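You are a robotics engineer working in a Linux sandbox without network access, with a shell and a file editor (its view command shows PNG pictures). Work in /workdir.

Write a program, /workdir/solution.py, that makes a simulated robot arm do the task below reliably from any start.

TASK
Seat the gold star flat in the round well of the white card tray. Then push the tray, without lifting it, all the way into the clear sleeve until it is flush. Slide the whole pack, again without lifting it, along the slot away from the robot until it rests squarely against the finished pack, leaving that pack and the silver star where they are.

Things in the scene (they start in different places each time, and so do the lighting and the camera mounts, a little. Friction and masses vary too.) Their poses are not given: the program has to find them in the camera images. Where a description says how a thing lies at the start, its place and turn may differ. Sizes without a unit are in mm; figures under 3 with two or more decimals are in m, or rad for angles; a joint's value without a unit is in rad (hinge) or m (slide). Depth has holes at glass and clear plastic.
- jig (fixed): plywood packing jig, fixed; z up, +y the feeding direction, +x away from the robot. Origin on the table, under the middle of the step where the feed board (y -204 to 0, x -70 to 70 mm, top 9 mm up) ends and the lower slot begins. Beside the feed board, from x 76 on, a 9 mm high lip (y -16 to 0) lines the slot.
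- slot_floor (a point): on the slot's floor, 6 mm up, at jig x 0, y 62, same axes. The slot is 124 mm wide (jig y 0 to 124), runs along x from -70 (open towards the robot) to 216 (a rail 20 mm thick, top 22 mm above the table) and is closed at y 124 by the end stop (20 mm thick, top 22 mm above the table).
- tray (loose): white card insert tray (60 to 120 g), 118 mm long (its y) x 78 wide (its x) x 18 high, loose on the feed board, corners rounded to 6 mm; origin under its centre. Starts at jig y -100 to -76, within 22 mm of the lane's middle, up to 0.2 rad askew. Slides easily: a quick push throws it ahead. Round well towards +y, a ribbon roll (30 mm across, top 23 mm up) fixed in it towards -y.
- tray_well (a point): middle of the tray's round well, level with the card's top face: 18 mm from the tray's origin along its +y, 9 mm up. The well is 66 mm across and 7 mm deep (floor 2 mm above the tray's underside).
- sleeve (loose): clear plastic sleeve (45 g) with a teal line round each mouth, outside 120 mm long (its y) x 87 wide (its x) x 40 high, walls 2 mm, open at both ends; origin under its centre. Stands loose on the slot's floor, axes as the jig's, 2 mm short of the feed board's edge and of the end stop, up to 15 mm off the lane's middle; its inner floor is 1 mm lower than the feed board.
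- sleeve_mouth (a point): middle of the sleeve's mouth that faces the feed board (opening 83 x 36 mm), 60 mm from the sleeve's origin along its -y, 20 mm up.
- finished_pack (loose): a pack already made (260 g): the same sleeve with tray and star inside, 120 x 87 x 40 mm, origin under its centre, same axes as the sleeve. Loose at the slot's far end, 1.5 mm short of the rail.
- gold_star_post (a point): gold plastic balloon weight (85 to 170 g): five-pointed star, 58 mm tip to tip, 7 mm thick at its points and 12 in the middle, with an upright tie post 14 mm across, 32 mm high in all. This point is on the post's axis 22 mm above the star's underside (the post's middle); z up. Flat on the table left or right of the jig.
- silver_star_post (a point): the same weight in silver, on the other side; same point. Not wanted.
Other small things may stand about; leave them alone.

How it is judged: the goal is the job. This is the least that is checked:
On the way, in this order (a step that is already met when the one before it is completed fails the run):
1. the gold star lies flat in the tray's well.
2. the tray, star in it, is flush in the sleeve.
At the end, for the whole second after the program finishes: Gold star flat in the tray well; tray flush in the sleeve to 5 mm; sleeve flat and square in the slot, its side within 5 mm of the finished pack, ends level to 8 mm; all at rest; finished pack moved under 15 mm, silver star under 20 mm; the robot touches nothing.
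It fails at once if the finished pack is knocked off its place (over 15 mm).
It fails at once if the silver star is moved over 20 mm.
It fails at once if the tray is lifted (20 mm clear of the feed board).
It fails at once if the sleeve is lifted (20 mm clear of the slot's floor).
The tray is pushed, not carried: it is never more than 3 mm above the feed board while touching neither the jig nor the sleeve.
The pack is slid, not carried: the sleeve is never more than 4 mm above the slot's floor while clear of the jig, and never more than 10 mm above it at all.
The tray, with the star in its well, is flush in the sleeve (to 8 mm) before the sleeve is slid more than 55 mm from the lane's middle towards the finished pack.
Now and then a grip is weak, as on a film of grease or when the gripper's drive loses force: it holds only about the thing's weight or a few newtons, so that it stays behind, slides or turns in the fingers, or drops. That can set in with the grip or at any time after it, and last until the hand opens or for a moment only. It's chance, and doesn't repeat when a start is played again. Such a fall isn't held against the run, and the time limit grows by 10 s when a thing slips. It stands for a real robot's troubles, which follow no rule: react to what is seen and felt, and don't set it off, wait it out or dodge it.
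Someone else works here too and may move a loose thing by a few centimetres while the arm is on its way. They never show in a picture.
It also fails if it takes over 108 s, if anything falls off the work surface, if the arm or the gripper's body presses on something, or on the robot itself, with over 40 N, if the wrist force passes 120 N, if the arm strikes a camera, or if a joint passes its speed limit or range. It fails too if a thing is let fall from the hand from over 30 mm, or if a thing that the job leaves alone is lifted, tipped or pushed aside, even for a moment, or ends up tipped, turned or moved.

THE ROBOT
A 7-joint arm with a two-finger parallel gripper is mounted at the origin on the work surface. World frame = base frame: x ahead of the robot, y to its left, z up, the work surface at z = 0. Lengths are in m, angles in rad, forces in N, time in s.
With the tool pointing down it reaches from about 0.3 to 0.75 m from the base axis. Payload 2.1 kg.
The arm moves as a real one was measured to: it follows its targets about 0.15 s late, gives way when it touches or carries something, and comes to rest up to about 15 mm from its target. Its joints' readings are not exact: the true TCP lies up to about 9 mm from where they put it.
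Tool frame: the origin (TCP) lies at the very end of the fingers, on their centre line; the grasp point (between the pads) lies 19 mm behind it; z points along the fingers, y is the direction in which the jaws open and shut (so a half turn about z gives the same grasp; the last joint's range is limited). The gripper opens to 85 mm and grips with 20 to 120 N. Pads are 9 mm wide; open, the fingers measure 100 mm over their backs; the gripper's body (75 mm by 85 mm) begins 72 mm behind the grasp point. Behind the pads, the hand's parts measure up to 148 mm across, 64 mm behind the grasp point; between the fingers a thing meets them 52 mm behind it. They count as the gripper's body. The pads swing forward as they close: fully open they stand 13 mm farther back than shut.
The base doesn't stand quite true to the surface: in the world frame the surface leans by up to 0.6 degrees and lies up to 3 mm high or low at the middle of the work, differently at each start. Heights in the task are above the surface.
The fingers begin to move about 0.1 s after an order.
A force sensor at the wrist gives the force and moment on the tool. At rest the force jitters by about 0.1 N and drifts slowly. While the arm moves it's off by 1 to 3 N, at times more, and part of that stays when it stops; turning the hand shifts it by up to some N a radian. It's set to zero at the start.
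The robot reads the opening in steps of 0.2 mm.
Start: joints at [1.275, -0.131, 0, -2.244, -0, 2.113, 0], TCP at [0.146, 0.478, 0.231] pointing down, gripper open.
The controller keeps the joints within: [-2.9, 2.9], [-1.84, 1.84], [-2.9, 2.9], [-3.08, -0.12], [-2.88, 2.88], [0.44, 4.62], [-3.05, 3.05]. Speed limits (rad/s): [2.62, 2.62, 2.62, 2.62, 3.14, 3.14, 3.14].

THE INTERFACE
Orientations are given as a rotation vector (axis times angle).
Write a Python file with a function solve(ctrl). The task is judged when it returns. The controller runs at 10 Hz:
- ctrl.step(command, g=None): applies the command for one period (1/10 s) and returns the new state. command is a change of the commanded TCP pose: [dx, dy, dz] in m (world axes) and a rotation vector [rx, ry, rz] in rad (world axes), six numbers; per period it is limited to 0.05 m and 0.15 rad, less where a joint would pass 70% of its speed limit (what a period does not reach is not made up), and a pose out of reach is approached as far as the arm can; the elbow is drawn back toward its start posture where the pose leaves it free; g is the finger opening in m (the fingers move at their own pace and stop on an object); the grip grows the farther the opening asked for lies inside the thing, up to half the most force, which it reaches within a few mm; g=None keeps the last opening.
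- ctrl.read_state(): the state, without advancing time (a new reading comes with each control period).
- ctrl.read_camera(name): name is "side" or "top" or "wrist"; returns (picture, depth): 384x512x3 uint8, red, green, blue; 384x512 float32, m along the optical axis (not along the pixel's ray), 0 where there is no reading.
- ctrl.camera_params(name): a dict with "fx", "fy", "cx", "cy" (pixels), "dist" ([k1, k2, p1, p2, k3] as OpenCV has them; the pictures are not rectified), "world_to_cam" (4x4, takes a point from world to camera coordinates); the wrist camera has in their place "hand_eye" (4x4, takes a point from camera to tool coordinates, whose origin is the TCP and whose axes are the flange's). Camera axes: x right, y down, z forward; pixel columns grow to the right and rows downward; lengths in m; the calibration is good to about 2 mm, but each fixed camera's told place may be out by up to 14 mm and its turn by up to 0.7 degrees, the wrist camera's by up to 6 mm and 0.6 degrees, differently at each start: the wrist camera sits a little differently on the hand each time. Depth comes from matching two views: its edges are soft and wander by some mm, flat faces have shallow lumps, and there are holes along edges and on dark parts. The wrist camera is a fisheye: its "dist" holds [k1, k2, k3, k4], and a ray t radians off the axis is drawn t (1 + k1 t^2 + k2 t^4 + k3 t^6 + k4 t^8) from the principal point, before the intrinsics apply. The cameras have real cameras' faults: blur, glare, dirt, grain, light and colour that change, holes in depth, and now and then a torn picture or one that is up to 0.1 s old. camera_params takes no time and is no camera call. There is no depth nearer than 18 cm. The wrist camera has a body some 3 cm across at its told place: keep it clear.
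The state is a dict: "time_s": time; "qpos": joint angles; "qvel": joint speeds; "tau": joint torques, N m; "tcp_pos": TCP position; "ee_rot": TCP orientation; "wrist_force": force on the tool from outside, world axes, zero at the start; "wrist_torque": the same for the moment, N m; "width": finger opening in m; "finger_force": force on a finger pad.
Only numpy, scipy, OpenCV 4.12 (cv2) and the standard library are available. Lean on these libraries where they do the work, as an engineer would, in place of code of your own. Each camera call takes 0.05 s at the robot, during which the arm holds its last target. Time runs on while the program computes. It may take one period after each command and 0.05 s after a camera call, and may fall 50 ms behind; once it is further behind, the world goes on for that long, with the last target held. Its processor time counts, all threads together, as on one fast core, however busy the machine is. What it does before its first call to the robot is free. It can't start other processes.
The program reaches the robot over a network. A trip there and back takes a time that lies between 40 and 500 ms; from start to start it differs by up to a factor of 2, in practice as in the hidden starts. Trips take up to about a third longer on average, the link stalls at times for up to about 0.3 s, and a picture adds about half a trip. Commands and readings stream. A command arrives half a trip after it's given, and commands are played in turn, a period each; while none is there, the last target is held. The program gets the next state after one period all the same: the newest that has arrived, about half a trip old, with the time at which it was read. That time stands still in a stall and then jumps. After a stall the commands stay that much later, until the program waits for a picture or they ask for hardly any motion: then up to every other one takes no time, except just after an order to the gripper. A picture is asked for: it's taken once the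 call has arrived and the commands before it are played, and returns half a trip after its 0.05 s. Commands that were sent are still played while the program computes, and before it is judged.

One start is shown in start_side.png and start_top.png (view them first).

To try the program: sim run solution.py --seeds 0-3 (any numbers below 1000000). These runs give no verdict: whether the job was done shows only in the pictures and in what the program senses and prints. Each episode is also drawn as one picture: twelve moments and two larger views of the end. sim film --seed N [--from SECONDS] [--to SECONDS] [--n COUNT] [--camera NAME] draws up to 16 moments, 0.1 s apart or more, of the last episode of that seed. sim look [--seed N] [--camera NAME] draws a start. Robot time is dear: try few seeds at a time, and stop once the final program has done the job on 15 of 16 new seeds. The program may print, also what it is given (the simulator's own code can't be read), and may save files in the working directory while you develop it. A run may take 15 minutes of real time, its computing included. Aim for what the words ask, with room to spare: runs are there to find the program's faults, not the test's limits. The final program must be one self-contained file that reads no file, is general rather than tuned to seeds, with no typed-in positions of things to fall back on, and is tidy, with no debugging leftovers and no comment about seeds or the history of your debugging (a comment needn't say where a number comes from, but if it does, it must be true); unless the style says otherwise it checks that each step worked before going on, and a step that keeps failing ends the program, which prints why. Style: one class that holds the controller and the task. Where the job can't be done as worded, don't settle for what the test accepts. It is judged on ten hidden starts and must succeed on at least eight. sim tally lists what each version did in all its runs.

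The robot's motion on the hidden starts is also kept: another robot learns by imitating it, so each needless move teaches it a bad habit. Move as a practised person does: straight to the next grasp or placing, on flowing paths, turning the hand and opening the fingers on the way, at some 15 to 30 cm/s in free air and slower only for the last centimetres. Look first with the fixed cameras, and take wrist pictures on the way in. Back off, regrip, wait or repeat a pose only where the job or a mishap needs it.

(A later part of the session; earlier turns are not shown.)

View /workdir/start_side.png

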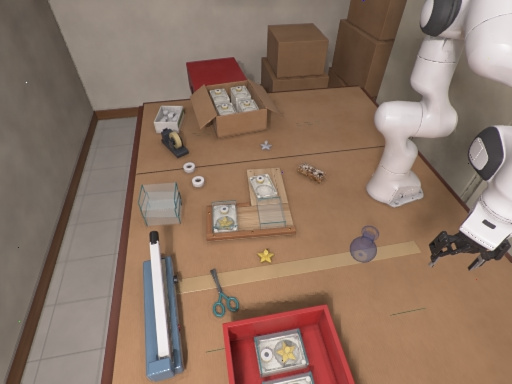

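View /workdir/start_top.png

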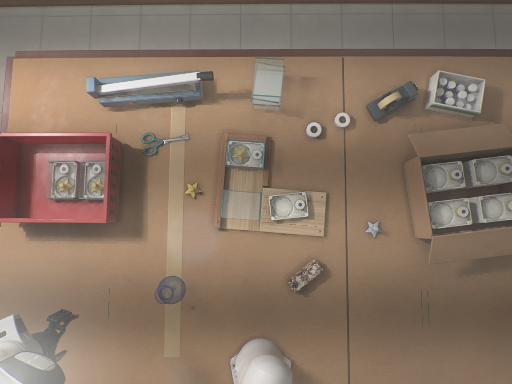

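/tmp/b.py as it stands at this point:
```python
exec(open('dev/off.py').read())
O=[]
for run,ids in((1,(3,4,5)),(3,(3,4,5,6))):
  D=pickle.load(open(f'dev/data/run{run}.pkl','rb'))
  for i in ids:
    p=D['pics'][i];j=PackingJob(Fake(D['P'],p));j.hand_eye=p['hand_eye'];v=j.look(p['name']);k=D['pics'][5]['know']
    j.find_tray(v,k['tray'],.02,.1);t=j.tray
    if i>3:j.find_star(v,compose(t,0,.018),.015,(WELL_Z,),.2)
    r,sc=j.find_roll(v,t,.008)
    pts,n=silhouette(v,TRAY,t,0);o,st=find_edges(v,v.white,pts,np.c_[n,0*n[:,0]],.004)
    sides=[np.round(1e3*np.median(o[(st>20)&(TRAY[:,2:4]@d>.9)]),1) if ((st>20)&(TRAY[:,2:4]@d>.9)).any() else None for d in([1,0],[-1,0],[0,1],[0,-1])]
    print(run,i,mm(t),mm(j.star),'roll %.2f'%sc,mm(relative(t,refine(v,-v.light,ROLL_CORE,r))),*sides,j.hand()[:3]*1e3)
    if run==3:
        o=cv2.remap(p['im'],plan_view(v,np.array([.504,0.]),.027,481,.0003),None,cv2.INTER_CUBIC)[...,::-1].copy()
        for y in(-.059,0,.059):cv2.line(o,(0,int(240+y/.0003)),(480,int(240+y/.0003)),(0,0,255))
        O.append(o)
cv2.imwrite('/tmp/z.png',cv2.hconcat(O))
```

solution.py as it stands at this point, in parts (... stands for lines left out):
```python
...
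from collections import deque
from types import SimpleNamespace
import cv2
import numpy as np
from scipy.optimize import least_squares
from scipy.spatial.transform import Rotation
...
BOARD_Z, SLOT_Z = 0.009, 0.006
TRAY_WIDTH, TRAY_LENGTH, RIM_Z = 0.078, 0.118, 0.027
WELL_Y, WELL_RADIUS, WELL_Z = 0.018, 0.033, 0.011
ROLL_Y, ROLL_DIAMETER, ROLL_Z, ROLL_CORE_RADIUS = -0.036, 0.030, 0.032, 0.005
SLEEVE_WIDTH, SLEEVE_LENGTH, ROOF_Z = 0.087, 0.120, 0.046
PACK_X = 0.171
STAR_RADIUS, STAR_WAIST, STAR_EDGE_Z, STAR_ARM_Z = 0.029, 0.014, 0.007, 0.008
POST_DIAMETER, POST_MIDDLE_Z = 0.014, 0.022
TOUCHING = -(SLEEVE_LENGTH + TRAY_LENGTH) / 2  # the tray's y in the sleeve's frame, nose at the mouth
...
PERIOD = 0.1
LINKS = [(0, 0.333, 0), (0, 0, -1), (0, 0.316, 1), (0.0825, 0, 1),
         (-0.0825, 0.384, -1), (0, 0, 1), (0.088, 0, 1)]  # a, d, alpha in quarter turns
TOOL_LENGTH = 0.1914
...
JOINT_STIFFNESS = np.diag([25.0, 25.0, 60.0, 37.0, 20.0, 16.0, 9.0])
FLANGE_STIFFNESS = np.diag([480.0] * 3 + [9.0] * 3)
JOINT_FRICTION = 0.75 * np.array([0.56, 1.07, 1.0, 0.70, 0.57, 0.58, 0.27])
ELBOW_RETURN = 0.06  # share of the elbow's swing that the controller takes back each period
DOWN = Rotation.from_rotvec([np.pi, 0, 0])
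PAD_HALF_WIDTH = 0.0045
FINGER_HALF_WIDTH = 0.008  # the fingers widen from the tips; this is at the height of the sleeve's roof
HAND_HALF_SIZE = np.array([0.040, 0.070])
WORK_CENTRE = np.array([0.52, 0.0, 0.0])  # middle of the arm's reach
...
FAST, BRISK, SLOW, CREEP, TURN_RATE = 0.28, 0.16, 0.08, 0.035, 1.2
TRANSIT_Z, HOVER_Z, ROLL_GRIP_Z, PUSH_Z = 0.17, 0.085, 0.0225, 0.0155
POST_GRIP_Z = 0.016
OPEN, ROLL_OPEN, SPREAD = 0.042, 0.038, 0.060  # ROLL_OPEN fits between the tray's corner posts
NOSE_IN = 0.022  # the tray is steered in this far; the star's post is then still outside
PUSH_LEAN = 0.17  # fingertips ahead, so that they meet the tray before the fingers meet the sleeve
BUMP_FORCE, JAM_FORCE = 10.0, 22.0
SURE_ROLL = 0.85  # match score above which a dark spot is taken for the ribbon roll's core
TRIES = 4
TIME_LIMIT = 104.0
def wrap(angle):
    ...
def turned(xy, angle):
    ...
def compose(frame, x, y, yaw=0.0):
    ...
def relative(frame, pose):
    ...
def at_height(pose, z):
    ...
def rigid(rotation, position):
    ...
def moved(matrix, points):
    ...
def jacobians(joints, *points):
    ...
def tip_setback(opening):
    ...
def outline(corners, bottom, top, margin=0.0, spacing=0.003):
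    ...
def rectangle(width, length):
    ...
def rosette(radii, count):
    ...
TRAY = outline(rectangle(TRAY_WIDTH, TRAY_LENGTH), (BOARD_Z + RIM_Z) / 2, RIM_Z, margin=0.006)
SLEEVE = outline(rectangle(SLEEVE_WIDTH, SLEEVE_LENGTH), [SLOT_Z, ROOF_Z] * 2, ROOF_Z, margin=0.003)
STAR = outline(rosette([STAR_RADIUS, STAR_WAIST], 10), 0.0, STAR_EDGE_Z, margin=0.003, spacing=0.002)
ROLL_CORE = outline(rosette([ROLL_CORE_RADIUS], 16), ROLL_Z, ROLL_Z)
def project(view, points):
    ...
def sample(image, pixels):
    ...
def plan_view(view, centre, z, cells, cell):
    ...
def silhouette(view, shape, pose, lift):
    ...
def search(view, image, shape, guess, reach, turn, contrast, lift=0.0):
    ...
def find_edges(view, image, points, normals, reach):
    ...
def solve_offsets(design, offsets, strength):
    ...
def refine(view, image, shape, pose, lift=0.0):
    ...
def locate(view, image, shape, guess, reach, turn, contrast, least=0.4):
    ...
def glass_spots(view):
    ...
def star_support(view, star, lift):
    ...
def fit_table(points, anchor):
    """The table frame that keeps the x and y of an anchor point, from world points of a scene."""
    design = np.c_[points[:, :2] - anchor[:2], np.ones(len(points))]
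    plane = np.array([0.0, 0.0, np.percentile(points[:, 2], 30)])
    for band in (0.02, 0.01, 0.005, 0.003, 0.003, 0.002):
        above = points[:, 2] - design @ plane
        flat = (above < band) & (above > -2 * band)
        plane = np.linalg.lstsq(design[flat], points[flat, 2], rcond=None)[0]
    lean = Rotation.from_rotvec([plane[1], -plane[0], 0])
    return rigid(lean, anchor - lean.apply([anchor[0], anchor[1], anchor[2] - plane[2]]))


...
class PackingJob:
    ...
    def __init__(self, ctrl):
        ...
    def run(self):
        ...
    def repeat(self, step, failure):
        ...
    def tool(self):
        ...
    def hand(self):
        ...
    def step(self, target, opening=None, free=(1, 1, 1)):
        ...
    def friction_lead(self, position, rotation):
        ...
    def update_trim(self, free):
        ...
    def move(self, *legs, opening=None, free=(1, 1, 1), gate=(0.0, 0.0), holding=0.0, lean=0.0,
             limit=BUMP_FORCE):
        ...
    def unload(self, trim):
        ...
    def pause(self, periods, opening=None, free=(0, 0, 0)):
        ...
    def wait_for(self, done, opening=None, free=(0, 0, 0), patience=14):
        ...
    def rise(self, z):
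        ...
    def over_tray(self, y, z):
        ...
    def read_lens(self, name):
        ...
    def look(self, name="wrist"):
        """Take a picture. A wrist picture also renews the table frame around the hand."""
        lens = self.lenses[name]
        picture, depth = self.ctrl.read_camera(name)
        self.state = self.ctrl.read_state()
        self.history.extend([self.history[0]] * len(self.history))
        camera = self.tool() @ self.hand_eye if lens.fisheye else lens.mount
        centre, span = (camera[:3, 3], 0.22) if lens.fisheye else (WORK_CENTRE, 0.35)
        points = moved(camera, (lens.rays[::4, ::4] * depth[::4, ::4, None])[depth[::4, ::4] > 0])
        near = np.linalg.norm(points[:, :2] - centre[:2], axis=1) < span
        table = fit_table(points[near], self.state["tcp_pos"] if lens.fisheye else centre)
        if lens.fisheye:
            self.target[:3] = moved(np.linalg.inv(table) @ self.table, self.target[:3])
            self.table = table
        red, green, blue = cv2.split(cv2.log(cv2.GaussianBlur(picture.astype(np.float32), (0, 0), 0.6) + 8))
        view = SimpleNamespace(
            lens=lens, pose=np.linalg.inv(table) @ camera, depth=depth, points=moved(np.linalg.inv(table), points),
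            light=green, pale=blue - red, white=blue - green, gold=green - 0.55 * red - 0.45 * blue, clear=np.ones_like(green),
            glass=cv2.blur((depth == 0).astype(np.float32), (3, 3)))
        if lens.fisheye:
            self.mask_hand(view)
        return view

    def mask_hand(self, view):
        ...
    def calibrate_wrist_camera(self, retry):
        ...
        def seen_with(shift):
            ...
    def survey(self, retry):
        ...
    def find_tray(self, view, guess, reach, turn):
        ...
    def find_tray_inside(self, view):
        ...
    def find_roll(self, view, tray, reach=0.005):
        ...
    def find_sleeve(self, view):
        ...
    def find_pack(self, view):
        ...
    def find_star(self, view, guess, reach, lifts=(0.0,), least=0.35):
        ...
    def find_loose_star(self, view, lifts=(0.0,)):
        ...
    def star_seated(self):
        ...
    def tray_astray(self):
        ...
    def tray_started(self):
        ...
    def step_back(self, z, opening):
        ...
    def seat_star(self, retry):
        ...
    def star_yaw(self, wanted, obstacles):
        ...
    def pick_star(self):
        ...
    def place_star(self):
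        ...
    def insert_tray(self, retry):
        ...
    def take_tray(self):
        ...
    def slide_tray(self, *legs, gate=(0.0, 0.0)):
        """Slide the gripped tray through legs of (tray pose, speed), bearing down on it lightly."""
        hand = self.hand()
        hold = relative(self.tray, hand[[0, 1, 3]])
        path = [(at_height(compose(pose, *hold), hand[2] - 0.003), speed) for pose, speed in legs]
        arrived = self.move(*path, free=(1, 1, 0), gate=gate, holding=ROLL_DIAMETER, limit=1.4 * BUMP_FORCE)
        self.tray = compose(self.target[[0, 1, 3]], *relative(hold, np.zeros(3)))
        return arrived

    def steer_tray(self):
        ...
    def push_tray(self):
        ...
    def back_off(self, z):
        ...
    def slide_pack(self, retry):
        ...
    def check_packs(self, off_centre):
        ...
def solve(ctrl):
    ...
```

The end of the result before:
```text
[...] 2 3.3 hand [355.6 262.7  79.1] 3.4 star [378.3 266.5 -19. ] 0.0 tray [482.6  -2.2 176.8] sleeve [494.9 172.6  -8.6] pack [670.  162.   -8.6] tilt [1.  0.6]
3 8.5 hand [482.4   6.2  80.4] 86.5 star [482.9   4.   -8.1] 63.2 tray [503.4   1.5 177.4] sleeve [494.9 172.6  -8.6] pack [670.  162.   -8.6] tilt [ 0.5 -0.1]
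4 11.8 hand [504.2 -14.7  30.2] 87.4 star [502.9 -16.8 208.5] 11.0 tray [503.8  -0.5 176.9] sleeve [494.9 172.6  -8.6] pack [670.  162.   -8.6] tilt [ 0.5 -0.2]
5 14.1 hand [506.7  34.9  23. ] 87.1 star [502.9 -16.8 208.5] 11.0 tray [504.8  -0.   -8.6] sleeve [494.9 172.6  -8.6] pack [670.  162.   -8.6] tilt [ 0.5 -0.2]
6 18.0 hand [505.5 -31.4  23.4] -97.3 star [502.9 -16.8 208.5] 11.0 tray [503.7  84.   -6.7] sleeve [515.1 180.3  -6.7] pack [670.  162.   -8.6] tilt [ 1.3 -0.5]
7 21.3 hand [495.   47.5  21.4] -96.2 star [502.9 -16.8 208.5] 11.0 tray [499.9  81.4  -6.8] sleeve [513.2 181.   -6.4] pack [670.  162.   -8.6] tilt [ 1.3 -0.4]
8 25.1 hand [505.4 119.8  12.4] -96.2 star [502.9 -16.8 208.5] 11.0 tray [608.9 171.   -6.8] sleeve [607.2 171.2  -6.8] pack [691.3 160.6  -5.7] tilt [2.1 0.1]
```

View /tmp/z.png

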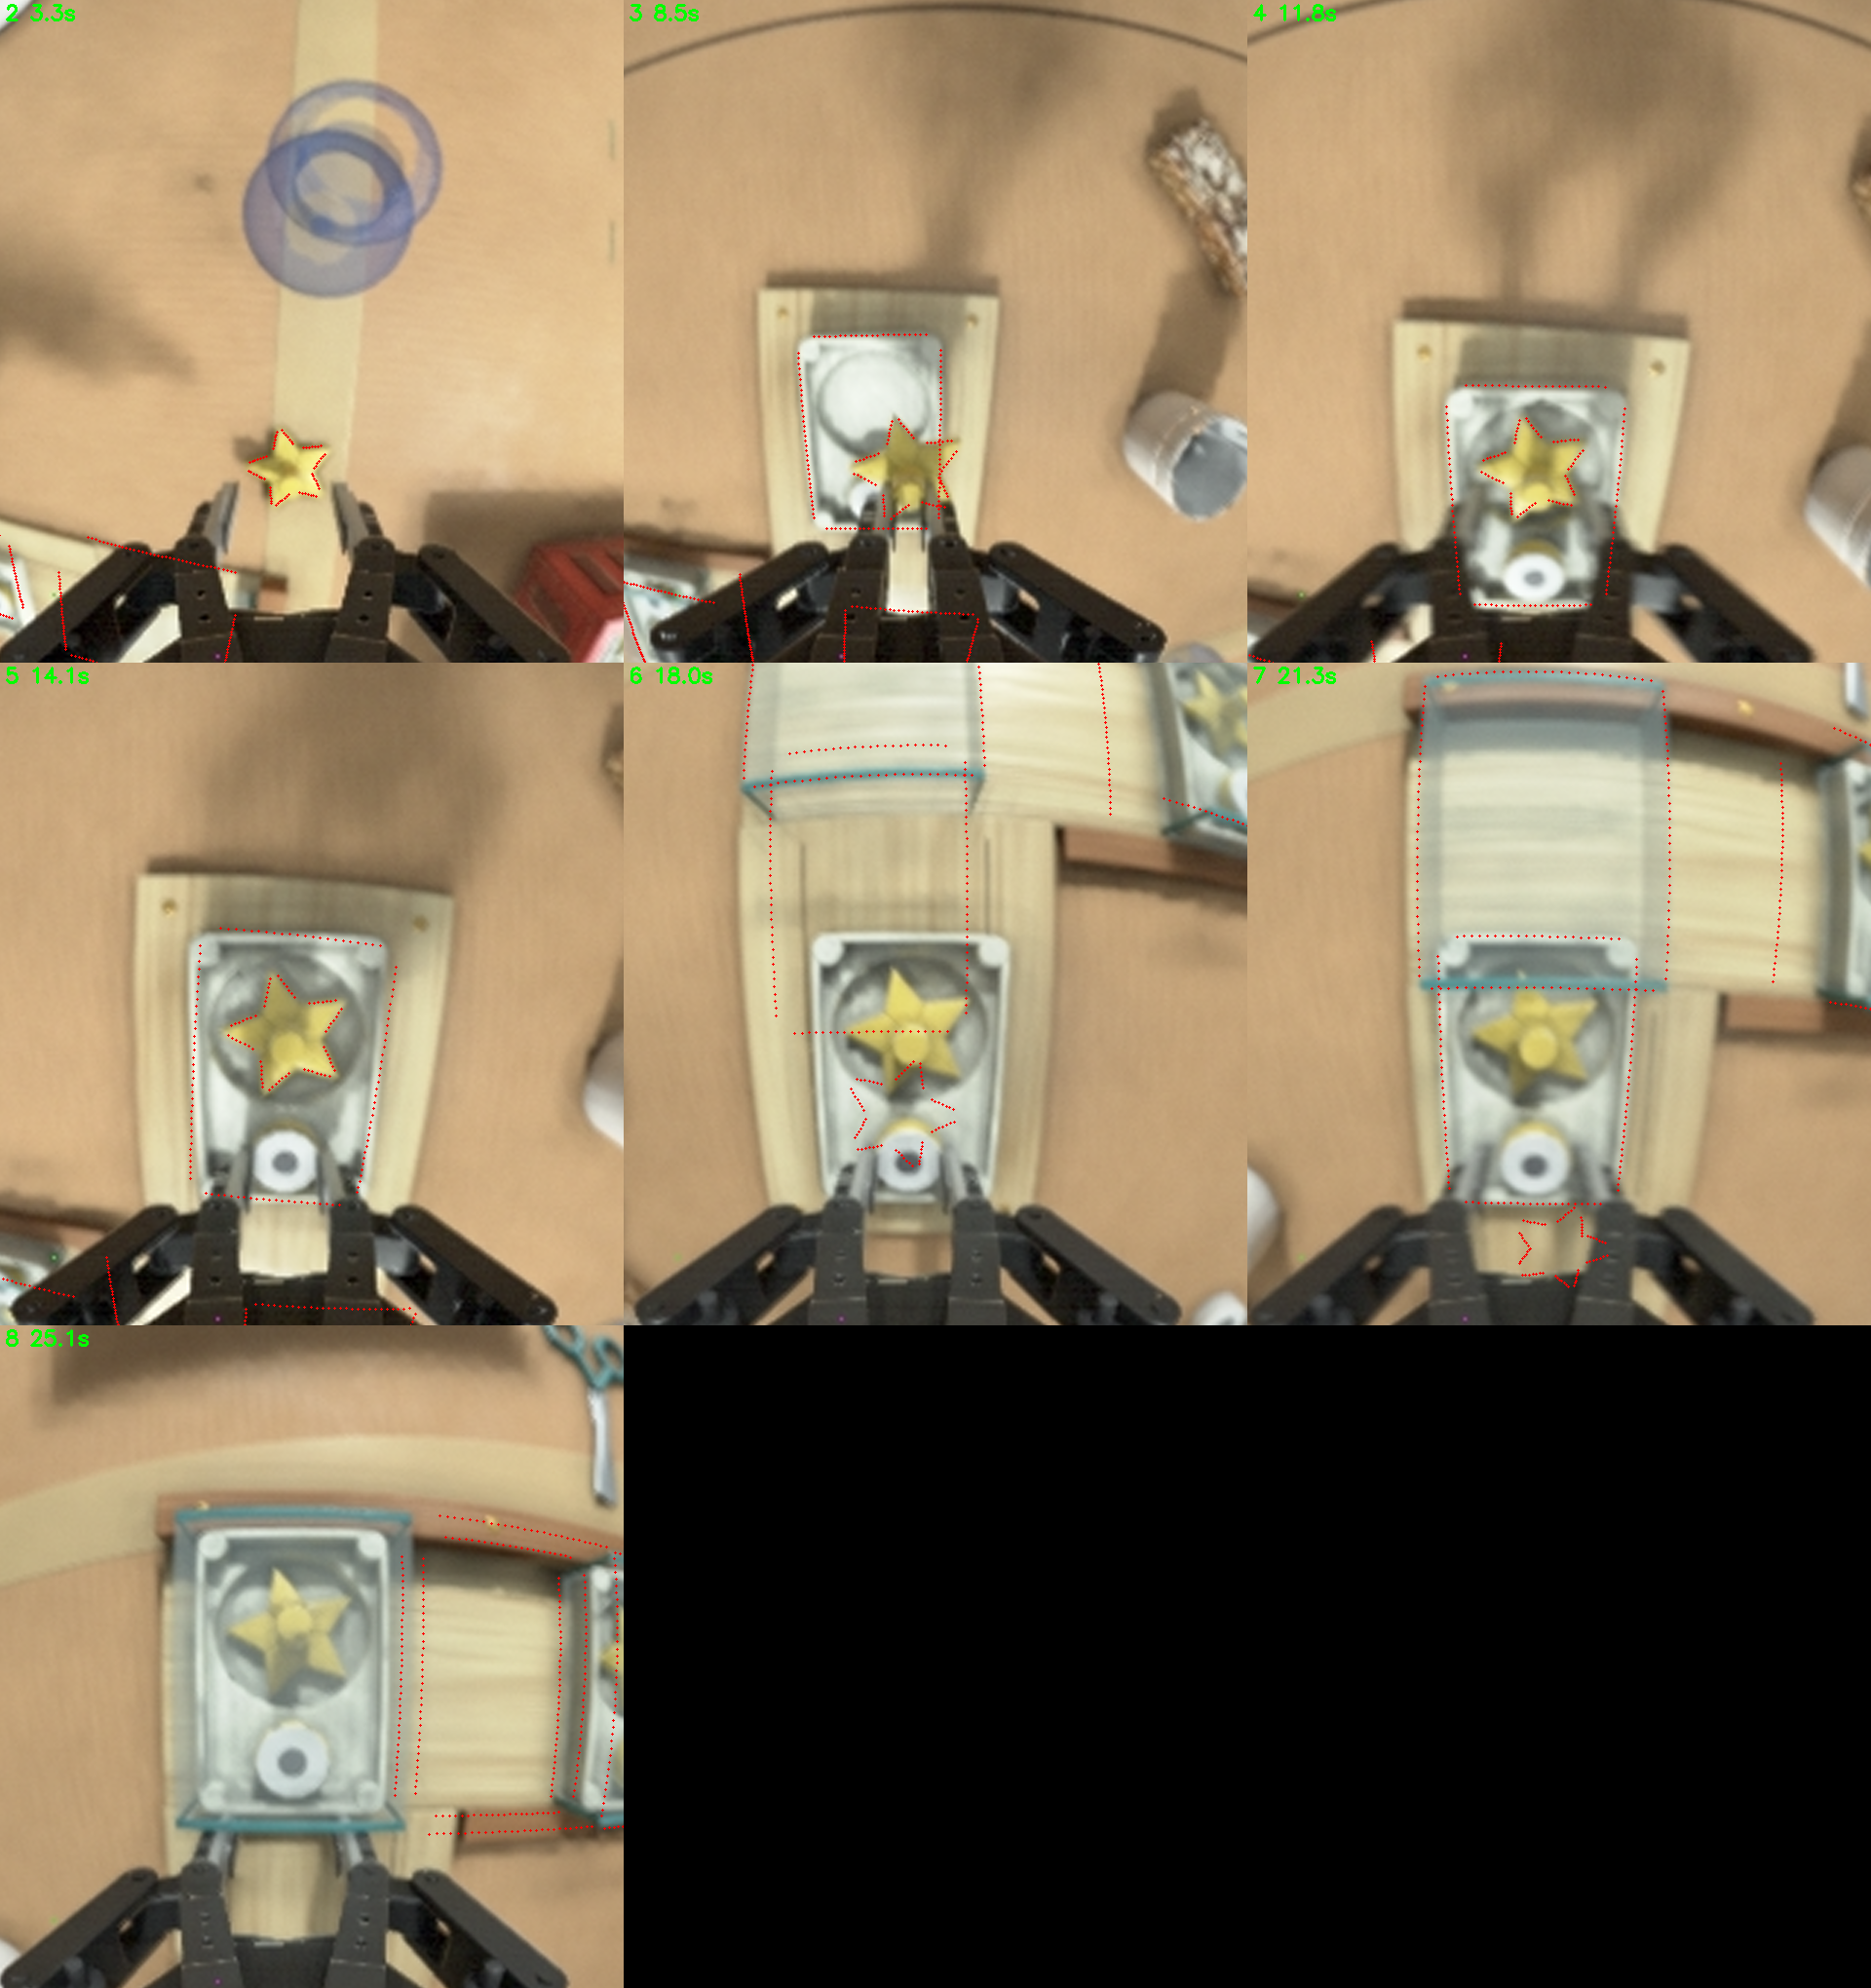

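```bash
cd /workdir; cat > /tmp/b.py <<'E'
exec(open('dev/off.py').read())
O=[]
for run,ids in((1,(3,4,6,9)),(4,(3,6,7,8))):
  D=pickle.load(open(f'dev/data/run{run}.pkl','rb'))
  for i in ids:
    p=D['pics'][i];j=PackingJob(Fake(D['P'],p));j.hand_eye=p['hand_eye'];v=j.look(p['name'])
    X=moved(v.pose,(v.lens.rays*v.depth[...,None]))[...,2].astype(np.float32);X[v.depth==0]=1
    h=cv2.remap(X,plan_view(v,v.pose[:2,3],0,451,.0014),None,cv2.INTER_NEAREST)
    o=cv2.applyColorMap(np.clip((h+.005)/.016*255,0,255).astype(np.uint8),cv2.COLORMAP_TURBO);o[h>.5]=0;cv2.circle(o,(225,225),157,(255,255,255));O.append(o)
cv2.imwrite('/tmp/z.png',cv2.vconcat([cv2.hconcat(O[:4]),cv2.hconcat(O[4:])]))
E
python3 /tmp/b.py
```

View /tmp/z.png

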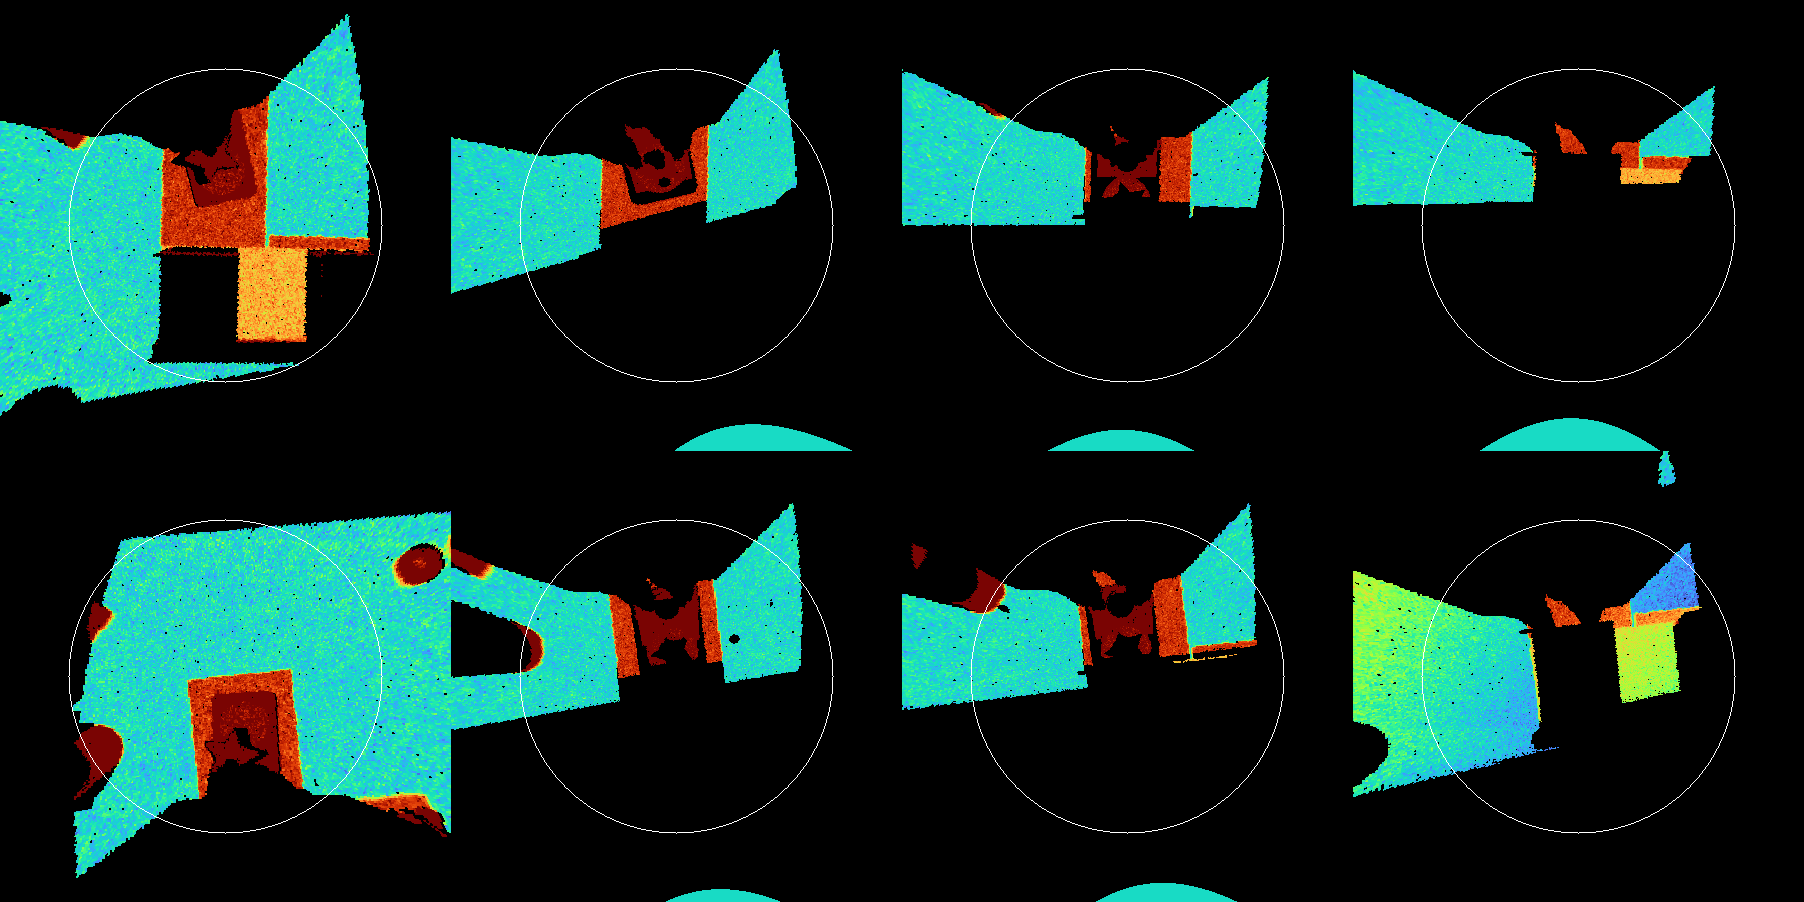

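```bash
cd /workdir; python3 - <<'E'
s=open('solution.py').read()
def rep(a,b):
    global s
    assert s.count(a)==1,(s.count(a),a)
    s=s.replace(a,b)
rep('''    for band in (0.02, 0.01, 0.005, 0.003, 0.003, 0.002):
        above = points[:, 2] - design @ plane
        flat = (above < band) & (above > -2 * band)
''','''    for band in (0.02, 0.01, 0.005, 0.003, 0.002, 0.002, 0.002, 0.002):
        above = points[:, 2] - design @ plane
        flat = (above < band) & (above > -0.03)  # things stand on the table, so only high points are dropped
''')
rep('''        centre, span = (camera[:3, 3], 0.22) if lens.fisheye else (WORK_CENTRE, 0.35)
''','''        centre = self.state["tcp_pos"] if lens.fisheye else WORK_CENTRE
''')
rep('''axis=1) < span
        table = fit_table(points[near], self.state["tcp_pos"] if lens.fisheye else centre)''','''axis=1) < 0.33
        table = fit_table(points[near], centre)''')
rep("hand[2] - 0.003), speed)","hand[2] - 0.001), speed)")
open('solution.py','w').write(s)
E
cat > /tmp/c.py <<'E'
exec(open('dev/off.py').read())
for run in (1,4):
  D=pickle.load(open(f'dev/data/run{run}.pkl','rb'))
  for i,p in enumerate(D['pics']):
    j=PackingJob(Fake(D['P'],p));j.hand_eye=p['hand_eye'];v=j.look(p['name']);h=v.points[:,2];m=abs(h)<.003
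    print(run,i,p['name'],np.degrees(j.table[2,:2]),'%.1f sd %.2f'%((j.state['tcp_pos'][2]-j.hand()[2])*1e3,h[m].std()*1e3))
E
python3 /tmp/c.py;python3 dev/mk.py; sim run dev/rec.py --seeds 6; sim run dev/rec.py --seeds 0-2
```

```text
1 0 wrist [1.5 0.8] 0.3 sd 1.29
1 1 top [0. 0.] 0.0 sd 1.52
1 2 wrist [1.6 0.4] -1.4 sd 0.90
1 3 wrist [ 0.8 -0.3] -5.1 sd 0.87
1 4 wrist [ 1.  -0.2] -3.6 sd 0.69
1 5 wrist [ 0.9 -0.2] -3.9 sd 0.72
1 6 wrist [ 0.9 -0.1] -4.5 sd 0.69
1 7 wrist [ 1.  -0.1] -3.9 sd 0.64
1 8 wrist [ 1.  -0.2] -3.9 sd 0.85
1 9 wrist [ 1.1 -0.1] -3.6 sd 0.70
1 10 side [0. 0.] 0.0 sd 1.56
1 11 wrist [ 1.5 -0.2] -2.7 sd 0.92
4 0 wrist [0.4 0.6] -4.3 sd 1.31
4 1 top [0. 0.] 0.0 sd 1.57
4 2 wrist [1.  0.6] -3.7 sd 0.90
4 3 wrist [ 0.5 -0.1] -2.2 sd 0.86
4 4 wrist [ 0.5 -0.2] -2.0 sd 0.73
4 5 wrist [ 0.5 -0.2] -2.2 sd 0.74
4 6 wrist [ 1.3 -0.5] -2.4 sd 0.76
4 7 wrist [ 1.3 -0.4] -3.4 sd 0.71
4 8 wrist [ 1.4 -0.3] -2.6 sd 0.73
4 9 side [0. 0.] 0.0 sd 1.52
seed 6: ran (31.08 s, 0.63 s of it while the program computed)
  peaks (forces smoothed over 0.04 s; joint_speed as a share of its limit): {'wrist_N': 8.8, 'joint_speed': 0.34}
  printed:
    flush [-0.28241395 -0.59442468  0.        ]
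    gap 0.4 across -3.5 off -0.3
    done
    run 5 cpu [0.03, 0.24, 0.04, 0.1, 0.06, 0.04, 0.08, 0.07, 0.06, 0] delay 0.35 handeye [2.5 2.9 7.7]
seed 6 drawn, picture: /workdir/pics/film_7_6.png
1 run
seed 0: ran (28.92 s, 0.61 s of it while the program computed)
  peaks (forces smoothed over 0.04 s; joint_speed as a share of its limit): {'wrist_N': 11.33, 'joint_speed': 0.33}
  printed:
    flush [0.10276553 0.11898686 0.        ]
    gap 0.9 across -0.9 off 0.1
    done
    run 6 cpu [0.03, 0.24, 0.03, 0.09, 0.05, 0.06, 0.07, 0.05, 0] delay 0.46 handeye [-0.3  3.2  6.9]
seed 1: ran (57.18 s, 1.1 s of it while the program computed)
  peaks (forces smoothed over 0.04 s; joint_speed as a share of its limit): {'wrist_N': 9.93, 'joint_speed': 0.35}
  printed:
    8.2 s: the star was not brought to the tray
    29.0 s: the tray is not flush
    flush [ 0.71814357 -1.03892753  0.        ]
    gap 20.1 across 9.9 off 0.7
    41.5 s: the pack is 20 mm from the finished pack and 10 mm out of line
    gap 20.0 across 10.3 off 0.7
    48.6 s: the pack is 20 mm from the finished pack and 10 mm out of line
    gap 0.4 across 0.2 off 0.7
    done
    run 8 cpu [0.04, 0.22, 0.03, 0.3, 0.04, 0.1, 0.05, 0.07, 0.07, 0.06, 0.04, 0.06, 0.02, 0.06, 0.02, 0.06, 0] delay 0.47 handeye [ 0.5 -2.4  5.6]
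seed 2: ran (32.78 s, 0.55 s of it while the program computed)
  peaks (forces smoothed over 0.04 s; joint_speed as a share of its limit): {'wrist_N': 18.64, 'joint_speed': 0.45}; upsets: ['gold_star was moved 19 mm at 4.6 s']
  printed:
    9.3 s: the star was not brought to the tray
    flush [-0.50070256 -2.19035303  0.        ]
    gap 0.1 across 0.2 off -0.5
    done
    run 7 cpu [0.04, 0.22, 0.04, 0.1, 0.05, 0.06, 0.07, 0.07, 0] delay 0.42 handeye [-2.1  2.2  3. ]
seed 0 drawn, picture: /workdir/pics/film_10_0.png
seed 1 drawn, picture: /workdir/pics/film_10_1.png
seed 2 drawn, picture: /workdir/pics/film_10_2.png
3 run
```

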